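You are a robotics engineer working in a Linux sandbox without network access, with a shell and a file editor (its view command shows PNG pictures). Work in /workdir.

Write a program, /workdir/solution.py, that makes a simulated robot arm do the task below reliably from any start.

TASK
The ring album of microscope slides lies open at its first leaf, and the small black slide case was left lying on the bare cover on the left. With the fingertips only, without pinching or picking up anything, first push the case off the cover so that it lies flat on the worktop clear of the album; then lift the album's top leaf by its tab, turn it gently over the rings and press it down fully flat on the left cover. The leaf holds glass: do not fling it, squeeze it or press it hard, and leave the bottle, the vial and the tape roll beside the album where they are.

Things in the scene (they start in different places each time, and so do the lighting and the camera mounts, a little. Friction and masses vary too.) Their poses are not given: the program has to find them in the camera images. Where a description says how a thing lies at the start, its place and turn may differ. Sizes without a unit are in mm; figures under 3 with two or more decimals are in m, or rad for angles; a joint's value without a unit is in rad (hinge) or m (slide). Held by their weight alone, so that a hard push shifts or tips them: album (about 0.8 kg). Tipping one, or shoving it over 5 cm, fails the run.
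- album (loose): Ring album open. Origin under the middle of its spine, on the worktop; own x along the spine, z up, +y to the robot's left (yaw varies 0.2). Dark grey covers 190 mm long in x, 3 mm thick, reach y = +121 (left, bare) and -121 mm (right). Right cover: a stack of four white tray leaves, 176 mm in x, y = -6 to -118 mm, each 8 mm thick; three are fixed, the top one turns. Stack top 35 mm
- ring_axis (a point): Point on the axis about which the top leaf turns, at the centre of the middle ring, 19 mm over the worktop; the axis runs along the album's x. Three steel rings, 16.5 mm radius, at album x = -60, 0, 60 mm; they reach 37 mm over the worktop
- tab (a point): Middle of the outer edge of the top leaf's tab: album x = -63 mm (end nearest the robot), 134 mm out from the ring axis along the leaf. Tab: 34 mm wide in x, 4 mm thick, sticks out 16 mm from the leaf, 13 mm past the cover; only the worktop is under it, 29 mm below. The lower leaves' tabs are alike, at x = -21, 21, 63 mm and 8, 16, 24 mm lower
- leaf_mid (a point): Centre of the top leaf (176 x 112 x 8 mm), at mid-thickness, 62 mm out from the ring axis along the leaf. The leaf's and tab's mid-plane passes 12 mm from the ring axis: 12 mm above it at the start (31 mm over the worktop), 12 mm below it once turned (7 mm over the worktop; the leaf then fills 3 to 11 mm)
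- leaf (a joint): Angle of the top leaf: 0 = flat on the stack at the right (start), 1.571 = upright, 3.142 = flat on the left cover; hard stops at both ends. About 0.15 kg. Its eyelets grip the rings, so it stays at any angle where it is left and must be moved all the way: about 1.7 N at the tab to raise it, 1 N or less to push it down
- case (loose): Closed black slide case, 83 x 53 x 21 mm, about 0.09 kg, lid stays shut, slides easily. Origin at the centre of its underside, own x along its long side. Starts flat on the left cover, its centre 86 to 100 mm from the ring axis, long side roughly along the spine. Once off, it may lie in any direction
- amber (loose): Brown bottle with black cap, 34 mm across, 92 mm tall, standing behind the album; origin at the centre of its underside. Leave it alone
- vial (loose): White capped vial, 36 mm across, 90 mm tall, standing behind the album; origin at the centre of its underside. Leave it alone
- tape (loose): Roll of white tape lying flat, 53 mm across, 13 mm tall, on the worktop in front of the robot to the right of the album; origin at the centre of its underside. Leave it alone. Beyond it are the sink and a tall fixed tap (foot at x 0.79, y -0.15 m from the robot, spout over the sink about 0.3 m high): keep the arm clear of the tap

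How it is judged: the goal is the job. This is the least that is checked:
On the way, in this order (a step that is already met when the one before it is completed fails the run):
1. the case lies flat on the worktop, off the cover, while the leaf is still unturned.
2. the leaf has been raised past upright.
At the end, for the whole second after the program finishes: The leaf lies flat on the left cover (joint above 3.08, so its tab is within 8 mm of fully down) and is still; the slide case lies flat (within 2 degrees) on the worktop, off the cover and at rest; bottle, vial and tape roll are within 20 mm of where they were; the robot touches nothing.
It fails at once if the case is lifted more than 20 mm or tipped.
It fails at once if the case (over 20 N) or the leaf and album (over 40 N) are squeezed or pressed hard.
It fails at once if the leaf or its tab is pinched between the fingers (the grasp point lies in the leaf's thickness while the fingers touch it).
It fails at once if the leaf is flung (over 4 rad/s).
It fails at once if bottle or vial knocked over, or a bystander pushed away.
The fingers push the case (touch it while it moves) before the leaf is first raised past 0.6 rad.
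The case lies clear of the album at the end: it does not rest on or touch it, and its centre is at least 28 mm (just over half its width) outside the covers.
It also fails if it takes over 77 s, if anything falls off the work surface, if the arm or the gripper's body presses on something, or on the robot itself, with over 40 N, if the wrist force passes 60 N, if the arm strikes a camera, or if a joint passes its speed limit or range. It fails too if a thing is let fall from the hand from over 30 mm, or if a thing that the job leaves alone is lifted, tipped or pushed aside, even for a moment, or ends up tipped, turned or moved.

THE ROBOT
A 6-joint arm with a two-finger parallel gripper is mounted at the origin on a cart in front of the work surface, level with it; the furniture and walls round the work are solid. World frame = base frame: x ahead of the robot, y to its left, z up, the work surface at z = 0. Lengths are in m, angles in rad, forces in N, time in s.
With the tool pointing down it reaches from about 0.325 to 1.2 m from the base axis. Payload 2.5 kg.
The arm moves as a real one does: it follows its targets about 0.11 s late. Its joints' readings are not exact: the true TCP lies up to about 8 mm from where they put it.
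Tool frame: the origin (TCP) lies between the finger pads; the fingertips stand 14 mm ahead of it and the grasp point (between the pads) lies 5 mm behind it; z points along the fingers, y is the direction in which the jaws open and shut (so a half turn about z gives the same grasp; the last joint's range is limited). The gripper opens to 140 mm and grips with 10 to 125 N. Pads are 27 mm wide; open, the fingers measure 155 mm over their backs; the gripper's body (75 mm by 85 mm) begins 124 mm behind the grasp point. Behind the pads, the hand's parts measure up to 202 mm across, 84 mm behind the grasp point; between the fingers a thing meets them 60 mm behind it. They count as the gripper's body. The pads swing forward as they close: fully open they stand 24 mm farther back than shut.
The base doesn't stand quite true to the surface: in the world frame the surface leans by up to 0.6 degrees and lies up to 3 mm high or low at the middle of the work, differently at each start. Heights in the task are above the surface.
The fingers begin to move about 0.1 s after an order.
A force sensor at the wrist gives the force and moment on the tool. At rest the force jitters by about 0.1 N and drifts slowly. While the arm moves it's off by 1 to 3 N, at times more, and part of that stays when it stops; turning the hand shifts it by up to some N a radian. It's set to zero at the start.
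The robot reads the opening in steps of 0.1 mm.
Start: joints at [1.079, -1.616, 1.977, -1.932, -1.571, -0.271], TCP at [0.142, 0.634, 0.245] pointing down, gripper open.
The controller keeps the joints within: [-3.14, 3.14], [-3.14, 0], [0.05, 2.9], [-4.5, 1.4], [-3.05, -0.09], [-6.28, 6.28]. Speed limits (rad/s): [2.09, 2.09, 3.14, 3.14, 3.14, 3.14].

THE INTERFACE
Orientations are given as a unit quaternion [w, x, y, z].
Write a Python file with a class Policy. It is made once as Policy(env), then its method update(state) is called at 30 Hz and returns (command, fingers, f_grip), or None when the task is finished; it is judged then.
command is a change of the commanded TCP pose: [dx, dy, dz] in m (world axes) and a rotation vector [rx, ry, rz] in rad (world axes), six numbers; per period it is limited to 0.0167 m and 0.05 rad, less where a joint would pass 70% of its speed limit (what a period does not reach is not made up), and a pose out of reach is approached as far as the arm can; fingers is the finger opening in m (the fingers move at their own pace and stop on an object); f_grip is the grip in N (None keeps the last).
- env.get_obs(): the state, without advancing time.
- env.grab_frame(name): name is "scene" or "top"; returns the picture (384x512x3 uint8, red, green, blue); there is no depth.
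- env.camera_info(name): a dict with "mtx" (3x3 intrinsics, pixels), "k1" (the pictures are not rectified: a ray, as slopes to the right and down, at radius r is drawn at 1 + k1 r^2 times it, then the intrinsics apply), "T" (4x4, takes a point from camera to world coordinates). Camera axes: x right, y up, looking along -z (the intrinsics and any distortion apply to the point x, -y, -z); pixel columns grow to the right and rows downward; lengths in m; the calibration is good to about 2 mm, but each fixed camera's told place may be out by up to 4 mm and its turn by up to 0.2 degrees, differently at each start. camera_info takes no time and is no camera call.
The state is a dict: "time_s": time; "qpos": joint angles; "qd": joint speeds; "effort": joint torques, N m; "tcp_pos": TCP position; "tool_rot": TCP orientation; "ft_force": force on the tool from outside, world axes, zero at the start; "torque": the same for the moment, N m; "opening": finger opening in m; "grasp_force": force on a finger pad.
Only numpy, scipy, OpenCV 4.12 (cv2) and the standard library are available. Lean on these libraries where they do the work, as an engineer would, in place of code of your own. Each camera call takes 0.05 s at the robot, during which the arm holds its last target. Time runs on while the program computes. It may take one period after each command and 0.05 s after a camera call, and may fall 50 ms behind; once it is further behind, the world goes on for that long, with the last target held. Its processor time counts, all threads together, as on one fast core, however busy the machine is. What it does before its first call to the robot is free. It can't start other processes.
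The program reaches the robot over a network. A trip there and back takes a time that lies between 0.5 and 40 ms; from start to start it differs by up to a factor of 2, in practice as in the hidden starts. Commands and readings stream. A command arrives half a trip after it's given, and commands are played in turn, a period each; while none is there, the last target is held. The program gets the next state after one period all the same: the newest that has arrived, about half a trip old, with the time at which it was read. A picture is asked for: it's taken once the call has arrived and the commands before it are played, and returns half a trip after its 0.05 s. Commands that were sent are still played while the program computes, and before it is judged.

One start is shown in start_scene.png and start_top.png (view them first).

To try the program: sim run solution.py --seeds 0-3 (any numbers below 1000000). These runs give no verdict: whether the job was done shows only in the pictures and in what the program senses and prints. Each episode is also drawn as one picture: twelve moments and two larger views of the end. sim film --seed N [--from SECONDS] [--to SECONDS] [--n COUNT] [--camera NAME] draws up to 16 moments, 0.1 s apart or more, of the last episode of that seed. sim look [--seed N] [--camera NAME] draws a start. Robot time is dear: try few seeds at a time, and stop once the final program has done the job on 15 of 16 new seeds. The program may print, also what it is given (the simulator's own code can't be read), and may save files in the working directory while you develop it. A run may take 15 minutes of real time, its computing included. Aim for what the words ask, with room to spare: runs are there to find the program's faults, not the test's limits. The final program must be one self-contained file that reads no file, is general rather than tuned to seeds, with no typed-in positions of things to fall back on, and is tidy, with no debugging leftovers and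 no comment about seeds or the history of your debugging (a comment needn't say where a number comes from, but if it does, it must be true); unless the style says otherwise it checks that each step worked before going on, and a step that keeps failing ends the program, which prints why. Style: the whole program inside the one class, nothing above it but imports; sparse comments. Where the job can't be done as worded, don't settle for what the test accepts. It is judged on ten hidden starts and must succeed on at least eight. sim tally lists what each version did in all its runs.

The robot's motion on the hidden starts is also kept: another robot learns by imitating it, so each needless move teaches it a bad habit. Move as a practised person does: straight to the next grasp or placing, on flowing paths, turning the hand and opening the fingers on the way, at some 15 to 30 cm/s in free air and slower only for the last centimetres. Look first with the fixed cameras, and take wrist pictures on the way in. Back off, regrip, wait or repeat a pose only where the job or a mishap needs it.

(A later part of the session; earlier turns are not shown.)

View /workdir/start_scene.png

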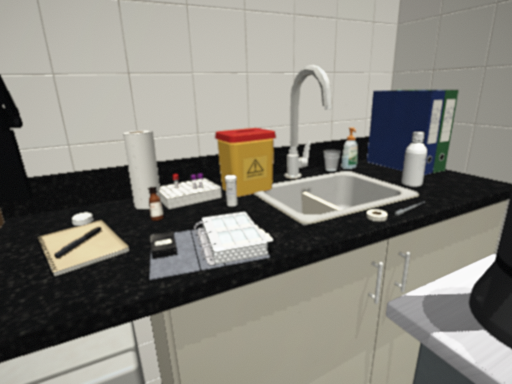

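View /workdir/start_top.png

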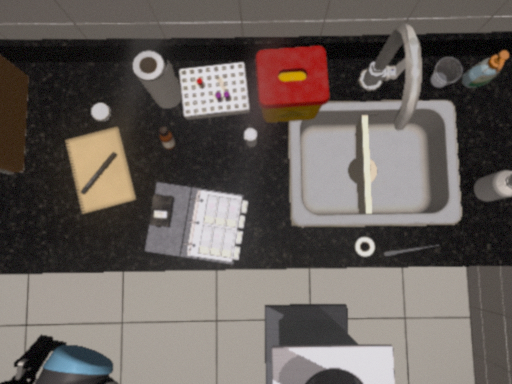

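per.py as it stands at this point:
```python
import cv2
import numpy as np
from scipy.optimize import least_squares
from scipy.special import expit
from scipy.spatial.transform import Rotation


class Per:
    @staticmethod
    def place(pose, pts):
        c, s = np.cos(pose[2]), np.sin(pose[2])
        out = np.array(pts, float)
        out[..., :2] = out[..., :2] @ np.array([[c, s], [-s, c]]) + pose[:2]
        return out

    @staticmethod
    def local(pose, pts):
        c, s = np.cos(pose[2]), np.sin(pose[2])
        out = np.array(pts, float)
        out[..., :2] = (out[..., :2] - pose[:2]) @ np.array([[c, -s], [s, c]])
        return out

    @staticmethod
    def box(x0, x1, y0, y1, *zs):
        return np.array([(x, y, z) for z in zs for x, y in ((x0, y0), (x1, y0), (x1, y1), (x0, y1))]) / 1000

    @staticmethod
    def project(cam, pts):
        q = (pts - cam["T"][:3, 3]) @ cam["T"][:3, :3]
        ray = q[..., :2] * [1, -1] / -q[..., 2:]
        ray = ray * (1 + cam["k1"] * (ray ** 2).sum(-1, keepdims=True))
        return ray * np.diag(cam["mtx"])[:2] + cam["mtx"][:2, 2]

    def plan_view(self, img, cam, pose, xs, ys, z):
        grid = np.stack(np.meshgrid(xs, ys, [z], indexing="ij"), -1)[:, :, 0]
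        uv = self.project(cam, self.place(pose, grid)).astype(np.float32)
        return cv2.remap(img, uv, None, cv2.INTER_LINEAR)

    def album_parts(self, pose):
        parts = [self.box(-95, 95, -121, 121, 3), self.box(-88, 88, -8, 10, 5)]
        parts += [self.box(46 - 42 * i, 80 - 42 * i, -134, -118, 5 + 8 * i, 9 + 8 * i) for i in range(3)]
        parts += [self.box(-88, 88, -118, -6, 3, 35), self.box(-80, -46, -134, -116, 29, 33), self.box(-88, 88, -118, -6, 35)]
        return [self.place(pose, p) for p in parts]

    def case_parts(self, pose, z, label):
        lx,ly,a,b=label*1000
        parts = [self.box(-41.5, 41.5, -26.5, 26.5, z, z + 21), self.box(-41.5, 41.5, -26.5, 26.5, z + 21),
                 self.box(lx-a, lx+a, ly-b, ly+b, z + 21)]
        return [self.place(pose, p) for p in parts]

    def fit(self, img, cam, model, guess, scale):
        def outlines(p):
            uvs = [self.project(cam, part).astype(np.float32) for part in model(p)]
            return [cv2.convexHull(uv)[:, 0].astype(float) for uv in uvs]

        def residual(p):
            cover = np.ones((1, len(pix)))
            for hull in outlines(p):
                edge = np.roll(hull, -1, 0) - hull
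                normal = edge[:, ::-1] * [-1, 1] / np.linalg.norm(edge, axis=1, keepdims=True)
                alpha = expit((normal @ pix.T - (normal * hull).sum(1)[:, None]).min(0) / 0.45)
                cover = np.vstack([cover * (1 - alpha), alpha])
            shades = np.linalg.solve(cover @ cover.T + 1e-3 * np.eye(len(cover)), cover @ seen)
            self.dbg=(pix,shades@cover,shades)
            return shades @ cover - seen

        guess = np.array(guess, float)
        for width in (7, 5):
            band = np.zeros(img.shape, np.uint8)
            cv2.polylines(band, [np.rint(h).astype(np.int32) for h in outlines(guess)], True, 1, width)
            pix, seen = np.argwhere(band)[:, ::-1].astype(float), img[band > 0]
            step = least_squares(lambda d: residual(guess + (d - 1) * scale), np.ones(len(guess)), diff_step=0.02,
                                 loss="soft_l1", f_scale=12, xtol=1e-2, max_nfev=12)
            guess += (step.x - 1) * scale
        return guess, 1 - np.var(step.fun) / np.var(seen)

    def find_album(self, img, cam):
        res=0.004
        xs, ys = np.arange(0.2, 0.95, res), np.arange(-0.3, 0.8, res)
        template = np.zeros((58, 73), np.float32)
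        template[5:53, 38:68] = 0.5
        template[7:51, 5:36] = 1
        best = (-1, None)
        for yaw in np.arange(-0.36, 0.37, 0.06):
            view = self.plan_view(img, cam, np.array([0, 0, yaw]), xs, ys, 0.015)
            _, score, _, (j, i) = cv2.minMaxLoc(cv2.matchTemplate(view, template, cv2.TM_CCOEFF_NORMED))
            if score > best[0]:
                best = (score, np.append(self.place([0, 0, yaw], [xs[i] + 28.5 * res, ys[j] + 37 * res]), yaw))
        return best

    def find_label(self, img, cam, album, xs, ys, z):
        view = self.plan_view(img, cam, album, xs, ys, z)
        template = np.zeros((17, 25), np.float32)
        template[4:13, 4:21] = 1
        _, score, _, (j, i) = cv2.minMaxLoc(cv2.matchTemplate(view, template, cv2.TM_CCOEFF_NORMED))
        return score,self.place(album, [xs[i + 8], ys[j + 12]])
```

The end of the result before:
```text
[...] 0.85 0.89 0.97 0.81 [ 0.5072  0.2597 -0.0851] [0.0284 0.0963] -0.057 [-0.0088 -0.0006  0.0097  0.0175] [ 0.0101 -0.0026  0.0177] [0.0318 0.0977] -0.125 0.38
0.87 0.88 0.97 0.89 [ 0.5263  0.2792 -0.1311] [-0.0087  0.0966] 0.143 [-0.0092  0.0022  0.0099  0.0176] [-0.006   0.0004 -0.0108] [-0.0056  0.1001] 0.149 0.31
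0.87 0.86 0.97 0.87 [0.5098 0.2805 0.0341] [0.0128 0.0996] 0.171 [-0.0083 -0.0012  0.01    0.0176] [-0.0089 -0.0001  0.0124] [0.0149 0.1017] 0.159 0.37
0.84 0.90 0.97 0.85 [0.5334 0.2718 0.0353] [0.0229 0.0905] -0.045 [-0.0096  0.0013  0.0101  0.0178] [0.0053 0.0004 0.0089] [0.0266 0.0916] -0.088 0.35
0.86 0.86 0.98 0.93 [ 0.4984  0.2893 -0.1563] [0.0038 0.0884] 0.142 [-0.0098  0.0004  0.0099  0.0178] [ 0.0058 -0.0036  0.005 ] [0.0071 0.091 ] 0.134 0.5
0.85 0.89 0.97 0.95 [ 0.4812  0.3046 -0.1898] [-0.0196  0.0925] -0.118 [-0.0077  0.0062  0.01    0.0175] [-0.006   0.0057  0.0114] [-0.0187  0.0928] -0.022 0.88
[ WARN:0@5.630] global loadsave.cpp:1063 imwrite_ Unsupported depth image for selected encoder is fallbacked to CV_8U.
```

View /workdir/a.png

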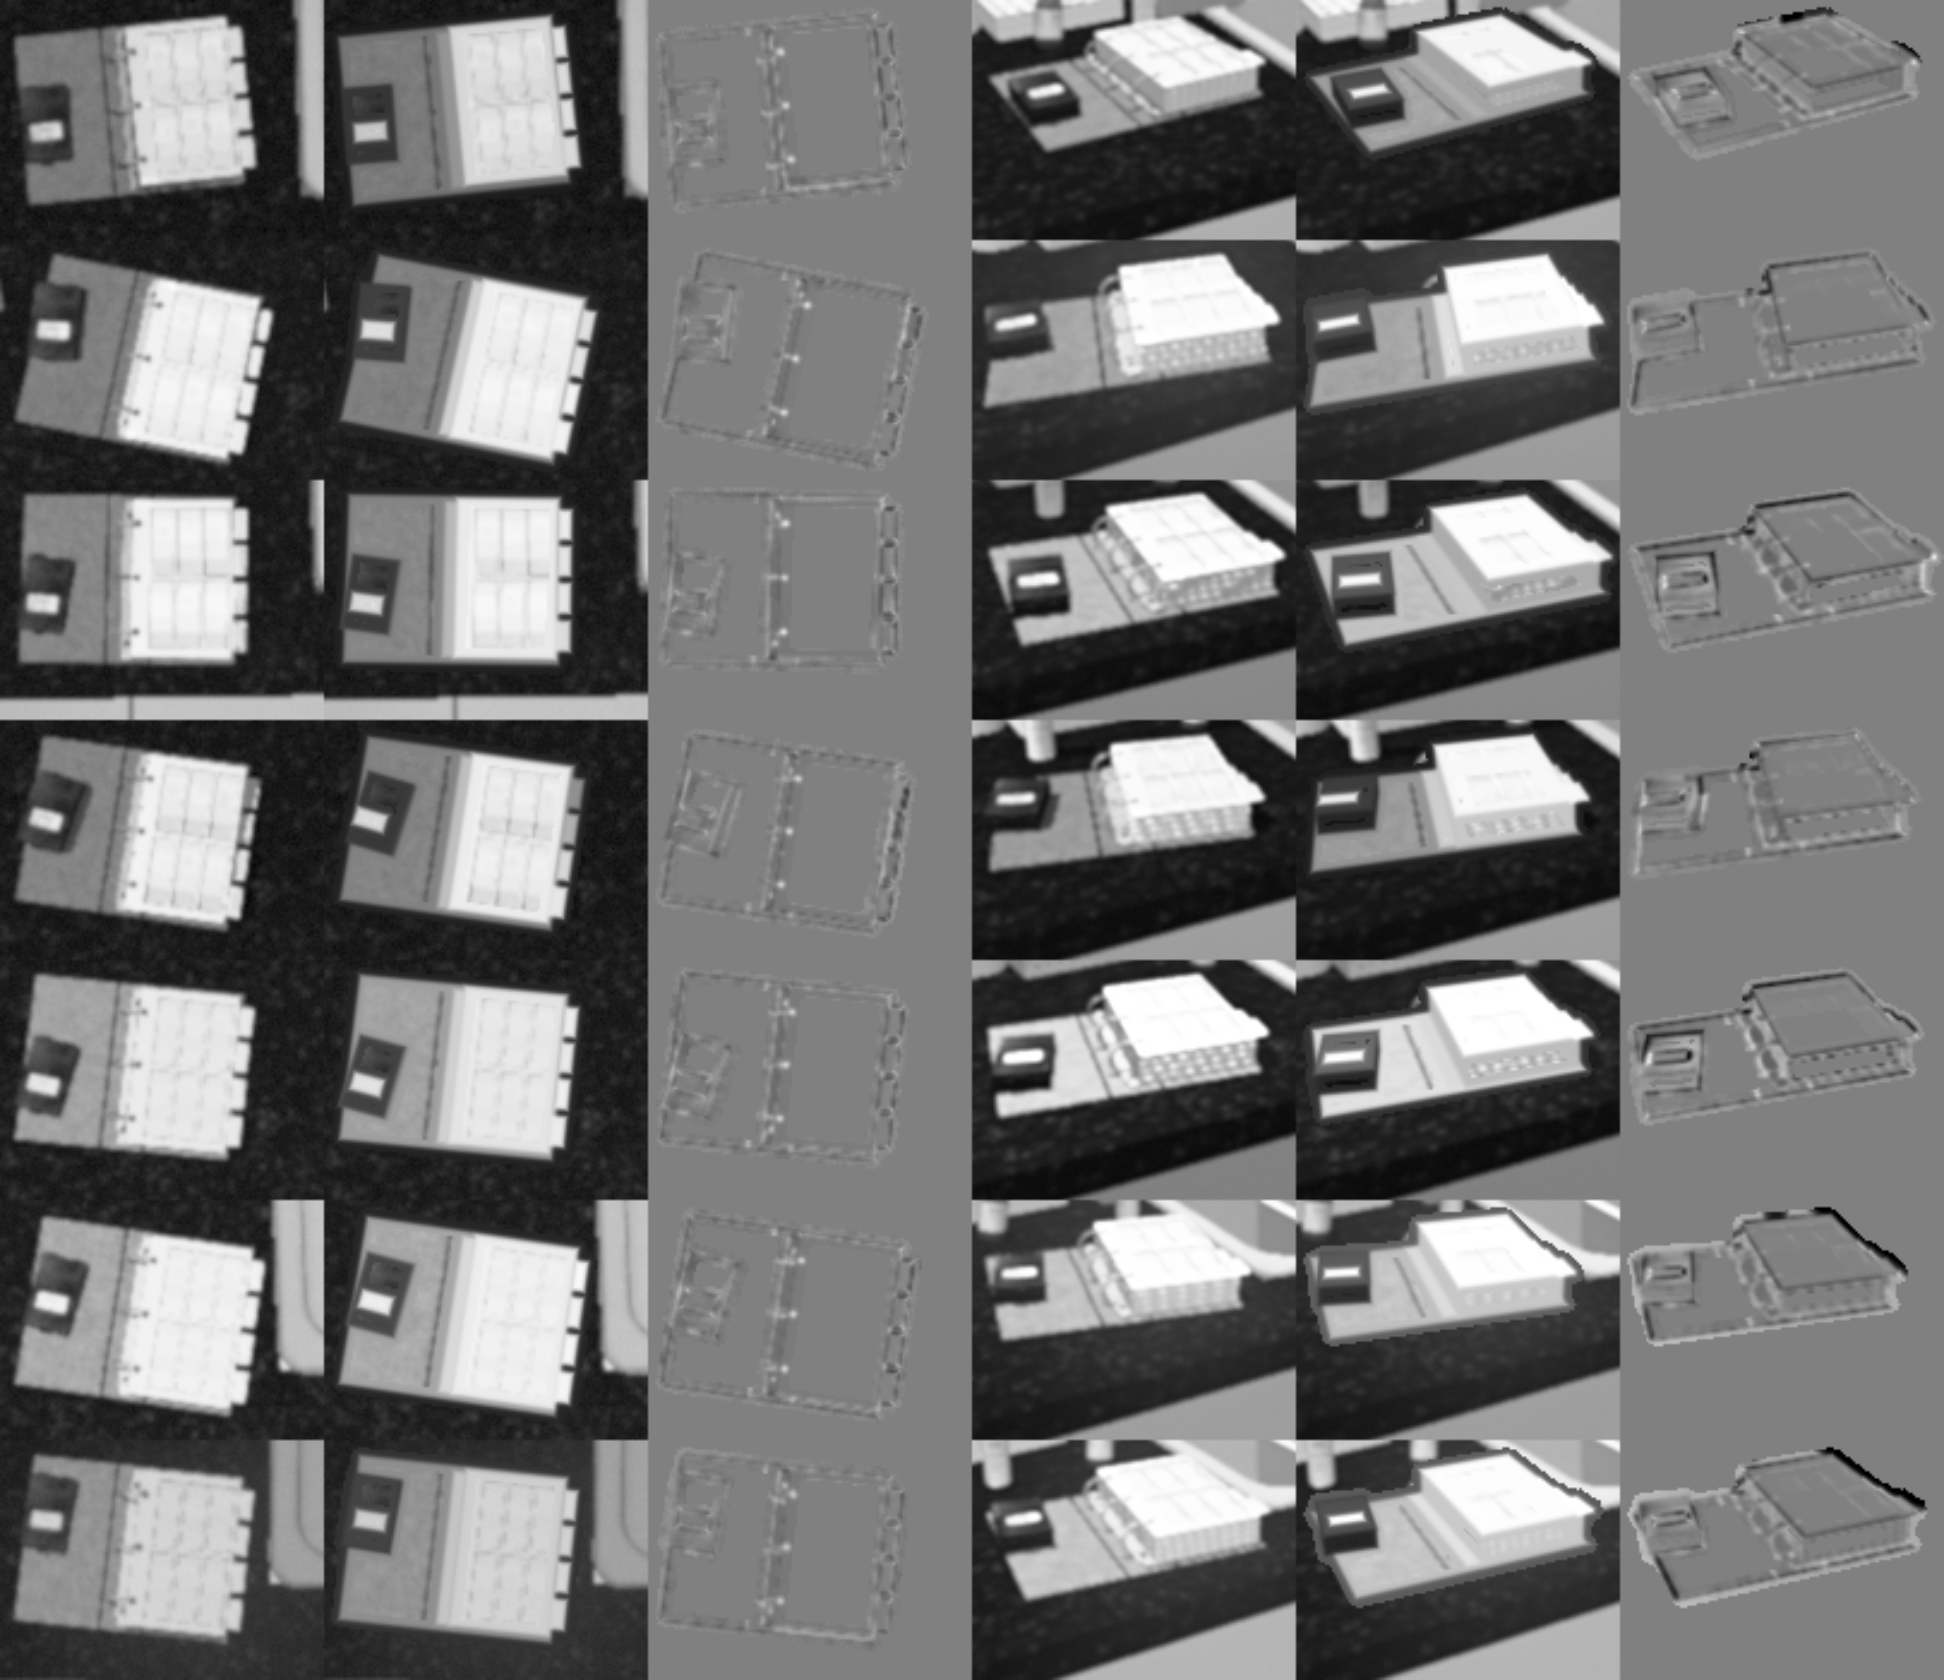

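```bash
cd /workdir; python3 - <<'E'
s=open('per.py').read()
s=s.replace("class Per:","from scipy.interpolate import BPoly\nimport pickle,time\nclass Policy:")
s+='''
    def __init__(self, env):
        self.env=env;self.log=[];self.pics=[];self.tag=''
        self.state=env.get_obs()
        r=Rotation.from_quat(np.roll(self.state['tool_rot'],-1))
        self.cmd=(self.state['tcp_pos'].copy(),r)
        self.top=env.camera_info('top');self.jaw=0.
        self.steps=self.job()
    def update(self,state):
        self.state=state
        pose=next(self.steps,None)
        if pose is None:
            pickle.dump((self.log,self.pics,self.album,self.top,self.env.camera_info('scene')),open('/workdir/d/e%d.pkl'%(time.time()*1000),'wb'));return None
        self.pose=pose
        self.log.append((self.tag,pose.copy(),self.tip(),state))
        rot=Rotation.from_euler('xz',[np.pi+pose[4],pose[3]+self.album[2]])
        pos=self.place(self.album,pose[:3])-rot.apply([0,0,.014])
        d=np.r_[pos-self.cmd[0],(rot*self.cmd[1].inv()).as_rotvec()]
        if np.linalg.norm(d[:3])>.0167 or np.linalg.norm(d[3:])>.05: print('limit',d)
        self.cmd=(pos,rot)
        return d,self.jaw,20
    def tip(self):
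        r=Rotation.from_quat(np.roll(self.state['tool_rot'],-1))
        return self.local(self.album,self.state['tcp_pos']+r.apply([0,0,.014]))
    def snap(self):
        self.pics.append((self.tag,self.env.grab_frame('top'),self.env.grab_frame('scene'),self.tip(),self.env.get_obs()))
    def move(self,pts,T):
        b=BPoly(np.array([self.pose]+[np.array(p)*[.001,.001,.001,1,1] for p in pts])[:,None],[0,1])
        n=int(T*30)
        for i in range(1,n+1):
            t=i/n;yield b(t*t*(3-2*t))
    def wait(self,n):
        for i in range(n): yield self.pose
    def touch(self,d,v,mx,th):
        d=np.array(d,float);p0=self.pose.copy();F=[]
        for i in range(int(mx/v*30)):
            yield p0+np.r_[d*v*i/30,0,0]
            F.append(-self.local([0,0,self.album[2]],self.state['ft_force'])@d)
            if i>10 and F[-1]-np.median(F[-10:-4])>th:
                print(self.tag,'touch',self.tip()*1000,self.pose[:3]*1000);return self.tip()
        print(self.tag,'no touch');return self.tip()
    def job(self):
        g=self.env.grab_frame('top').mean(2).astype('f4');c=self.top
        s,a=self.find_album(g,c)
        s2,l=self.find_label(g,c,a,np.arange(-.1,.1,.002),np.arange(.05,.15,.002),.024)
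        cs=np.append(self.place(np.append(l,a[2]),[.01,0]),a[2])
        m=lambda p:self.album_parts(p[:3])+self.case_parts(p[3:6],3,np.array([-.01,0,.01,.0177]))
        p,q=self.fit(g,c,m,np.r_[a,cs],np.array([.002,.002,.02,.002,.002,.04]))
        self.album=p[:3];cx,cy=self.local(p[:3],p[3:5])*1000
        print(p[:3],cx,cy)
        x=self.cmd[1].apply([1,0,0])
        self.pose=np.r_[self.tip(),np.arctan2(x[1],x[0])-p[2],0]
        y0=cy-52
        self.tag='go';yield from self.move([(cx-100,y0+80,240,.3,0),(cx,y0,200,0,0),(cx,y0,20,0,0)],2.8)
        self.tag='cover';t=yield from self.touch([0,0,-1],.015,.035,3);dz=t[2]*1000-3
        self.tag='push';yield from self.move([(cx,y0,9+dz,0,0)],.3)
        yield from self.move([(cx,140,9+dz,0,0)],1.6)
        yield from self.wait(6);self.snap()
        T=np.radians(60)
        self.tag='over';yield from self.move([(cx,110,60,0,0),(-67,50,90,0,.5),(-67,-80,55,0,T)],2)
        yield from self.wait(6);self.snap()
        yield from self.move([(-67,-155,55,0,T),(-67,-155,25+dz,0,T)],1.2)
        yield from self.wait(6);self.snap()
        self.tag='table';t=yield from self.touch([0,0,-1],.015,.035,3);dz=t[2]*1000-6.5
        yield from self.move([(-67,-150,13+dz,0,T)],.4)
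        self.tag='stack';t=yield from self.touch([0,1,0],.015,.04,2);dy=t[1]*1000+118+3.75
        print('dy',dy,'dz',dz)
        yield from self.wait(6);self.snap()
        def at(th):
            tilt=T*(1-np.clip((th-.4)/(np.pi-.4),0,1))
            psi=th-(np.pi/2-tilt)
            r=.121;h=.010+min(0,np.tan(min(psi,0))*(.134-r))
            cy_,cz=-r*np.cos(th)+h*np.sin(th),.019+r*np.sin(th)+h*np.cos(th)
            return np.array([-.067,cy_-.0075*np.cos(tilt)+dy/1000,cz-.0075*np.sin(tilt)+dz/1000,0,tilt])
        self.tag='turn';yield from self.move([at(0)*[1000,1000,1000,1,1]],.4)
        n=150
        for i in range(1,n+1):
            t=i/n;yield at(3.0*t*t*(3-2*t))
            if i in(40,75,110):self.snap()
        self.tag='press';t=yield from self.touch([0,0,-1],.015,.035,5)
        yield from self.wait(4);self.snap()
        self.tag='up';yield from self.move([(-67,110,120,0,0)],1);self.snap()
'''
open('exp.py','w').write(s)
E
sim run exp.py --seeds 2; ls pics
```

```text
seed 2: stopped at 5.87 s: the force at the wrist passed 60 N (5.87 s, 0.12 s of it while the program computed)
  peaks (forces smoothed over 0.04 s; joint_speed as a share of its limit): {'wrist_N': 61.05, 'joint_speed': 0.27}
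  printed:
    [ 0.5289948  0.3377013 -0.1730823] 8.381446226956976 95.68639570865267
    cover touch [ 8.40475145 43.72347786  8.53503658] [ 8.38144623 43.68639571  6.5       ]
seed 2 drawn, picture: /workdir/pics/film_13_2.png
1 run
film_13_2.png
look_1.png
```

View /workdir/pics/film_13_2.png

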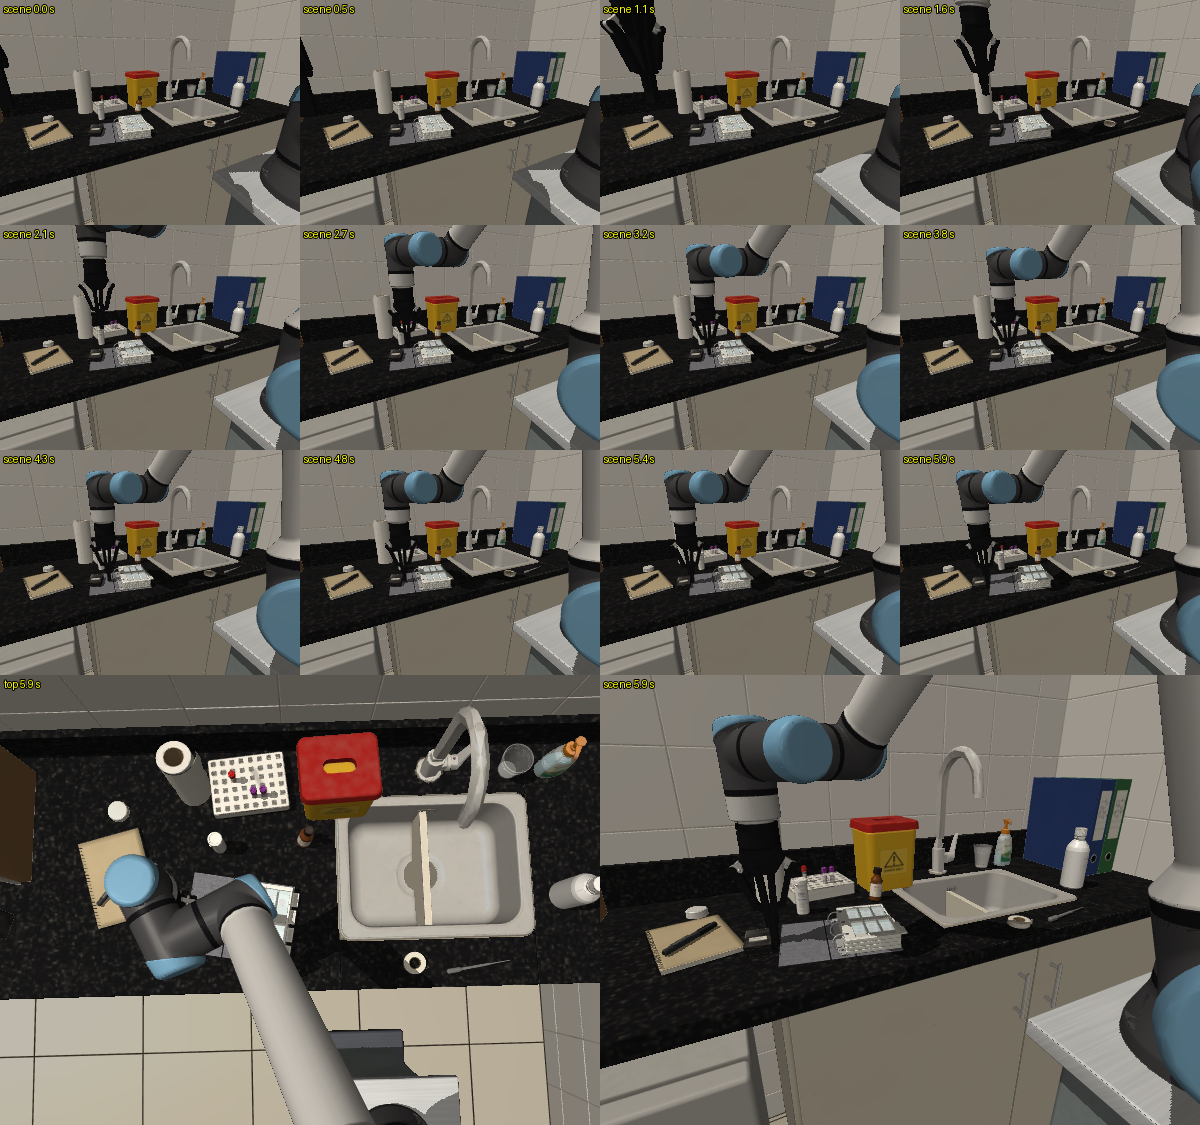

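```bash
cd /workdir; python3 -c "
import pickle,glob
for f in sorted(glob.glob('d/s*.pkl'))[:2]: print(pickle.load(open(f,'rb'))['top'][1]['T'][:3,3])"
cat > pl.py <<'E'
import pickle,glob,sys,cv2,numpy as np
def plot(series,W=1800,H=300,marks=[]):
    im=np.full((H,W,3),255,'u1');lo=min(s.min() for s in series);hi=max(s.max() for s in series)
    lo=max(lo,-12);hi=min(hi,12);n=len(series[0])
    Y=lambda v:(H-10-(v-lo)/(hi-lo)*(H-20))
    for g in range(int(np.ceil(lo)),int(hi)+1):
        cv2.line(im,(0,int(Y(g))),(W,int(Y(g))),(220,220,220));cv2.putText(im,str(g),(0,int(Y(g))),0,.4,(0,0,0))
    for i,t in marks:
        x=int(i*W/n);cv2.line(im,(x,0),(x,H),(150,150,150));cv2.putText(im,t,(x,12),0,.45,(0,0,0))
    for s,c in zip(series,[(0,0,255),(0,160,0),(255,0,0)]):
        cv2.polylines(im,[np.c_[np.arange(n)*W/n,Y(s)].astype('i4')],False,c)
    return im
if __name__=='__main__':
  O=[];Q=[]
  for f in sorted(glob.glob('d/e*.pkl'))[-int(sys.argv[1]):]:
    log,pics,*_=pickle.load(open(f,'rb'))
    F=np.array([l[3]['ft_force'] for l in log]);m=[(i,log[i][0]) for i in range(len(log)) if i==0 or log[i][0]!=log[i-1][0]]
    O.append(plot(F.T,marks=m,H=450))
    for t,a,b,*_ in pics:
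        Q.append(np.hstack([cv2.resize(k,None,fx=2,fy=2,interpolation=cv2.INTER_CUBIC) for k in(a[140:300,90:330],b[130:290,100:340])]))
  cv2.imwrite('a.png',np.vstack(O))
  if len(Q)%2:Q.append(Q[0]*0)
  if Q:cv2.imwrite('b.png',(255*(np.vstack([np.hstack(Q[i:i+2]) for i in range(0,min(len(Q),12),2)])[...,::-1]/255)**.7).astype('u1'))
E
sed -i 's/(cx,140,9+dz/(cx,135,9+dz/' exp.py; sim run exp.py --seeds 0; python3 pl.py 1
```

```text
[0.43045832 0.19583451 1.35402843]
[0.41723648 0.19897698 1.35862941]
seed 0: stopped at 5.28 s: the force at the wrist passed 60 N (5.28 s, 0.12 s of it while the program computed)
  peaks (forces smoothed over 0.04 s; joint_speed as a share of its limit): {'wrist_N': 61.24, 'joint_speed': 0.24}
  printed:
    [ 0.49730965  0.36798688 -0.19758865] 20.224634474205818 99.19463107422212
    cover touch [20.24678074 47.2705713  11.69164778] [20.22463447 47.19463107  9.5       ]
seed 0 drawn, picture: /workdir/pics/film_14_0.png
1 run
Traceback (most recent call last):
  File "/workdir/pl.py", line 21, in <module>
    cv2.imwrite('a.png',np.vstack(O))
                        ~~~~~~~~~^^^
ValueError: need at least one array to concatenate
```

```bash
cd /workdir; sim run exp.py --seeds 1; python3 pl.py 1
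```

```text
seed 1: stopped at 21.51 s: the force at the wrist passed 60 N (21.51 s, 0.1 s of it while the program computed)
  peaks (forces smoothed over 0.04 s; joint_speed as a share of its limit): {'wrist_N': 61.19, 'joint_speed': 0.45}
  printed:
    [0.56714191 0.29671987 0.08584356] -7.612313316848835 92.16093527943833
    cover touch [-7.54390013 40.17424634  7.58656463] [-7.61231332 40.16093528  5.5       ]
    table touch [ -66.9862205  -155.01119626    8.61528977] [ -67.         -155.            6.58656463]
    stack no touch
    dy 9.138126955861154 dz 2.115289768602157
seed 1 drawn, picture: /workdir/pics/film_15_1.png
1 run
Traceback (most recent call last):
  File "/workdir/pl.py", line 21, in <module>
    cv2.imwrite('a.png',np.vstack(O))
                        ~~~~~~~~~^^^
ValueError: need at least one array to concatenate
```

View /workdir/pics/film_15_1.png

```bash
cd /workdir; sim film --seed 1 --from 11 --to 21.5 --n 12 --camera top
```

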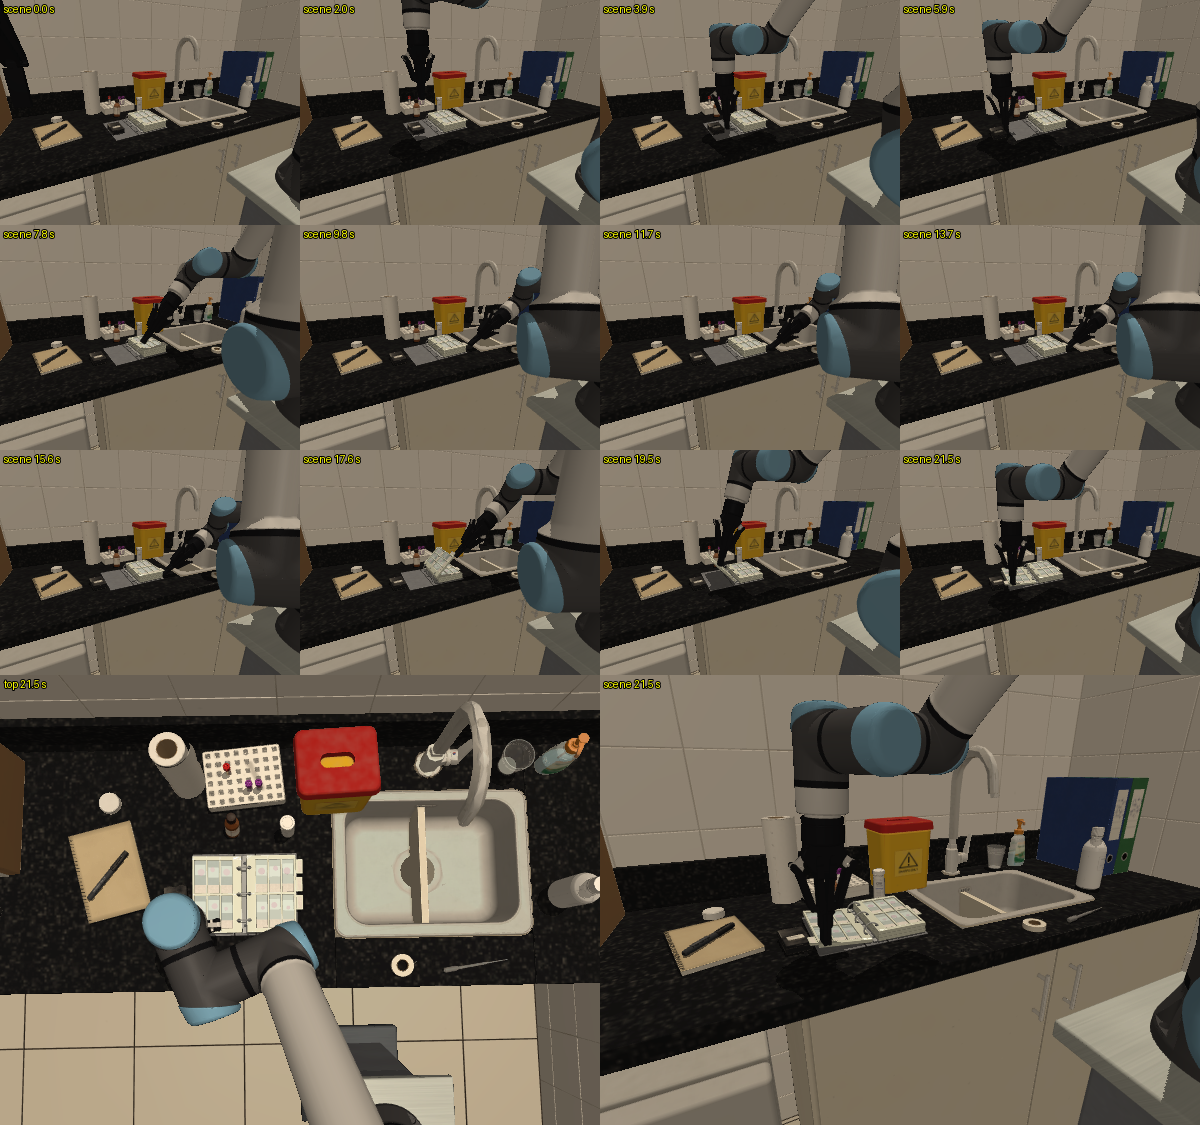

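```text
picture: /workdir/pics/part_0_1.png
```

```bash
cd /workdir; python3 - <<'E'
s=open('exp.py').read()
s=s.replace("self.steps=self.job()","self.steps=self.job();self.f=open('/workdir/d/e%d_%d.pkl'%(time.time(),self.top['T'][0,3]*1e6),'wb');self.w('cam',(self.top,env.camera_info('scene')))\n    def w(self,k,v): pickle.dump((k,v),self.f);self.f.flush()")
s=s.replace("pickle.dump((self.log,self.pics,self.album,self.top,self.env.camera_info('scene')),open('/workdir/d/e%d.pkl'%(time.time()*1000),'wb'));return None","return None")
s=s.replace("self.log.append(","self.w('log',").replace("self.pics.append(","self.w('pic',")
s=s.replace("print(p[:3],cx,cy)","print(p[:3],cx,cy);self.w('album',p)")
s=s.replace("at(3.0*t","at(2.9*t").replace("[0,0,-1],.015,.035,5","[0,0,-1],.015,.05,3").replace("[0,1,0],.015,.04,2","[0,1,0],.015,.034,2")
open('exp.py','w').write(s)
s=open('pl.py').read()
s=s.replace("if __name__","""def load(f):
    D={'log':[],'pic':[]};h=open(f,'rb')
    try:
        while 1:
            k,v=pickle.load(h);D.setdefault(k,[]).append(v)
    except Exception: return D
if __name__""").replace("log,pics,*_=pickle.load(open(f,'rb'))","D=load(f);log,pics=D['log'],D['pic']")
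open('pl.py','w').write(s)
E
sim run exp.py --seeds 1; python3 pl.py 1
```

View /workdir/a.png

View /workdir/b.png

```text
seed 1: ran (24.66 s, 0.07 s of it while the program computed)
  peaks (forces smoothed over 0.04 s; joint_speed as a share of its limit): {'wrist_N': 36.94, 'joint_speed': 0.45}
  printed:
    [0.56714191 0.29671987 0.08584356] -7.612313316848835 92.16093527943833
    cover touch [-7.56249166 40.2103651   7.57306483] [-7.61231332 40.16093528  5.5       ]
    table touch [ -66.96753733 -155.02220367    8.60168015] [ -67.         -155.            6.57306483]
    stack touch [ -67.02625998 -126.08138644   15.07682716] [ -67.         -124.           15.10168015]
    dy -4.331386439879509 dz 2.101680146621085
    press touch [-66.97394538 108.0678227   16.68933545] [-67.         108.07895594  14.65014628]
seed 1 drawn, picture: /workdir/pics/film_16_1.png
1 run
```

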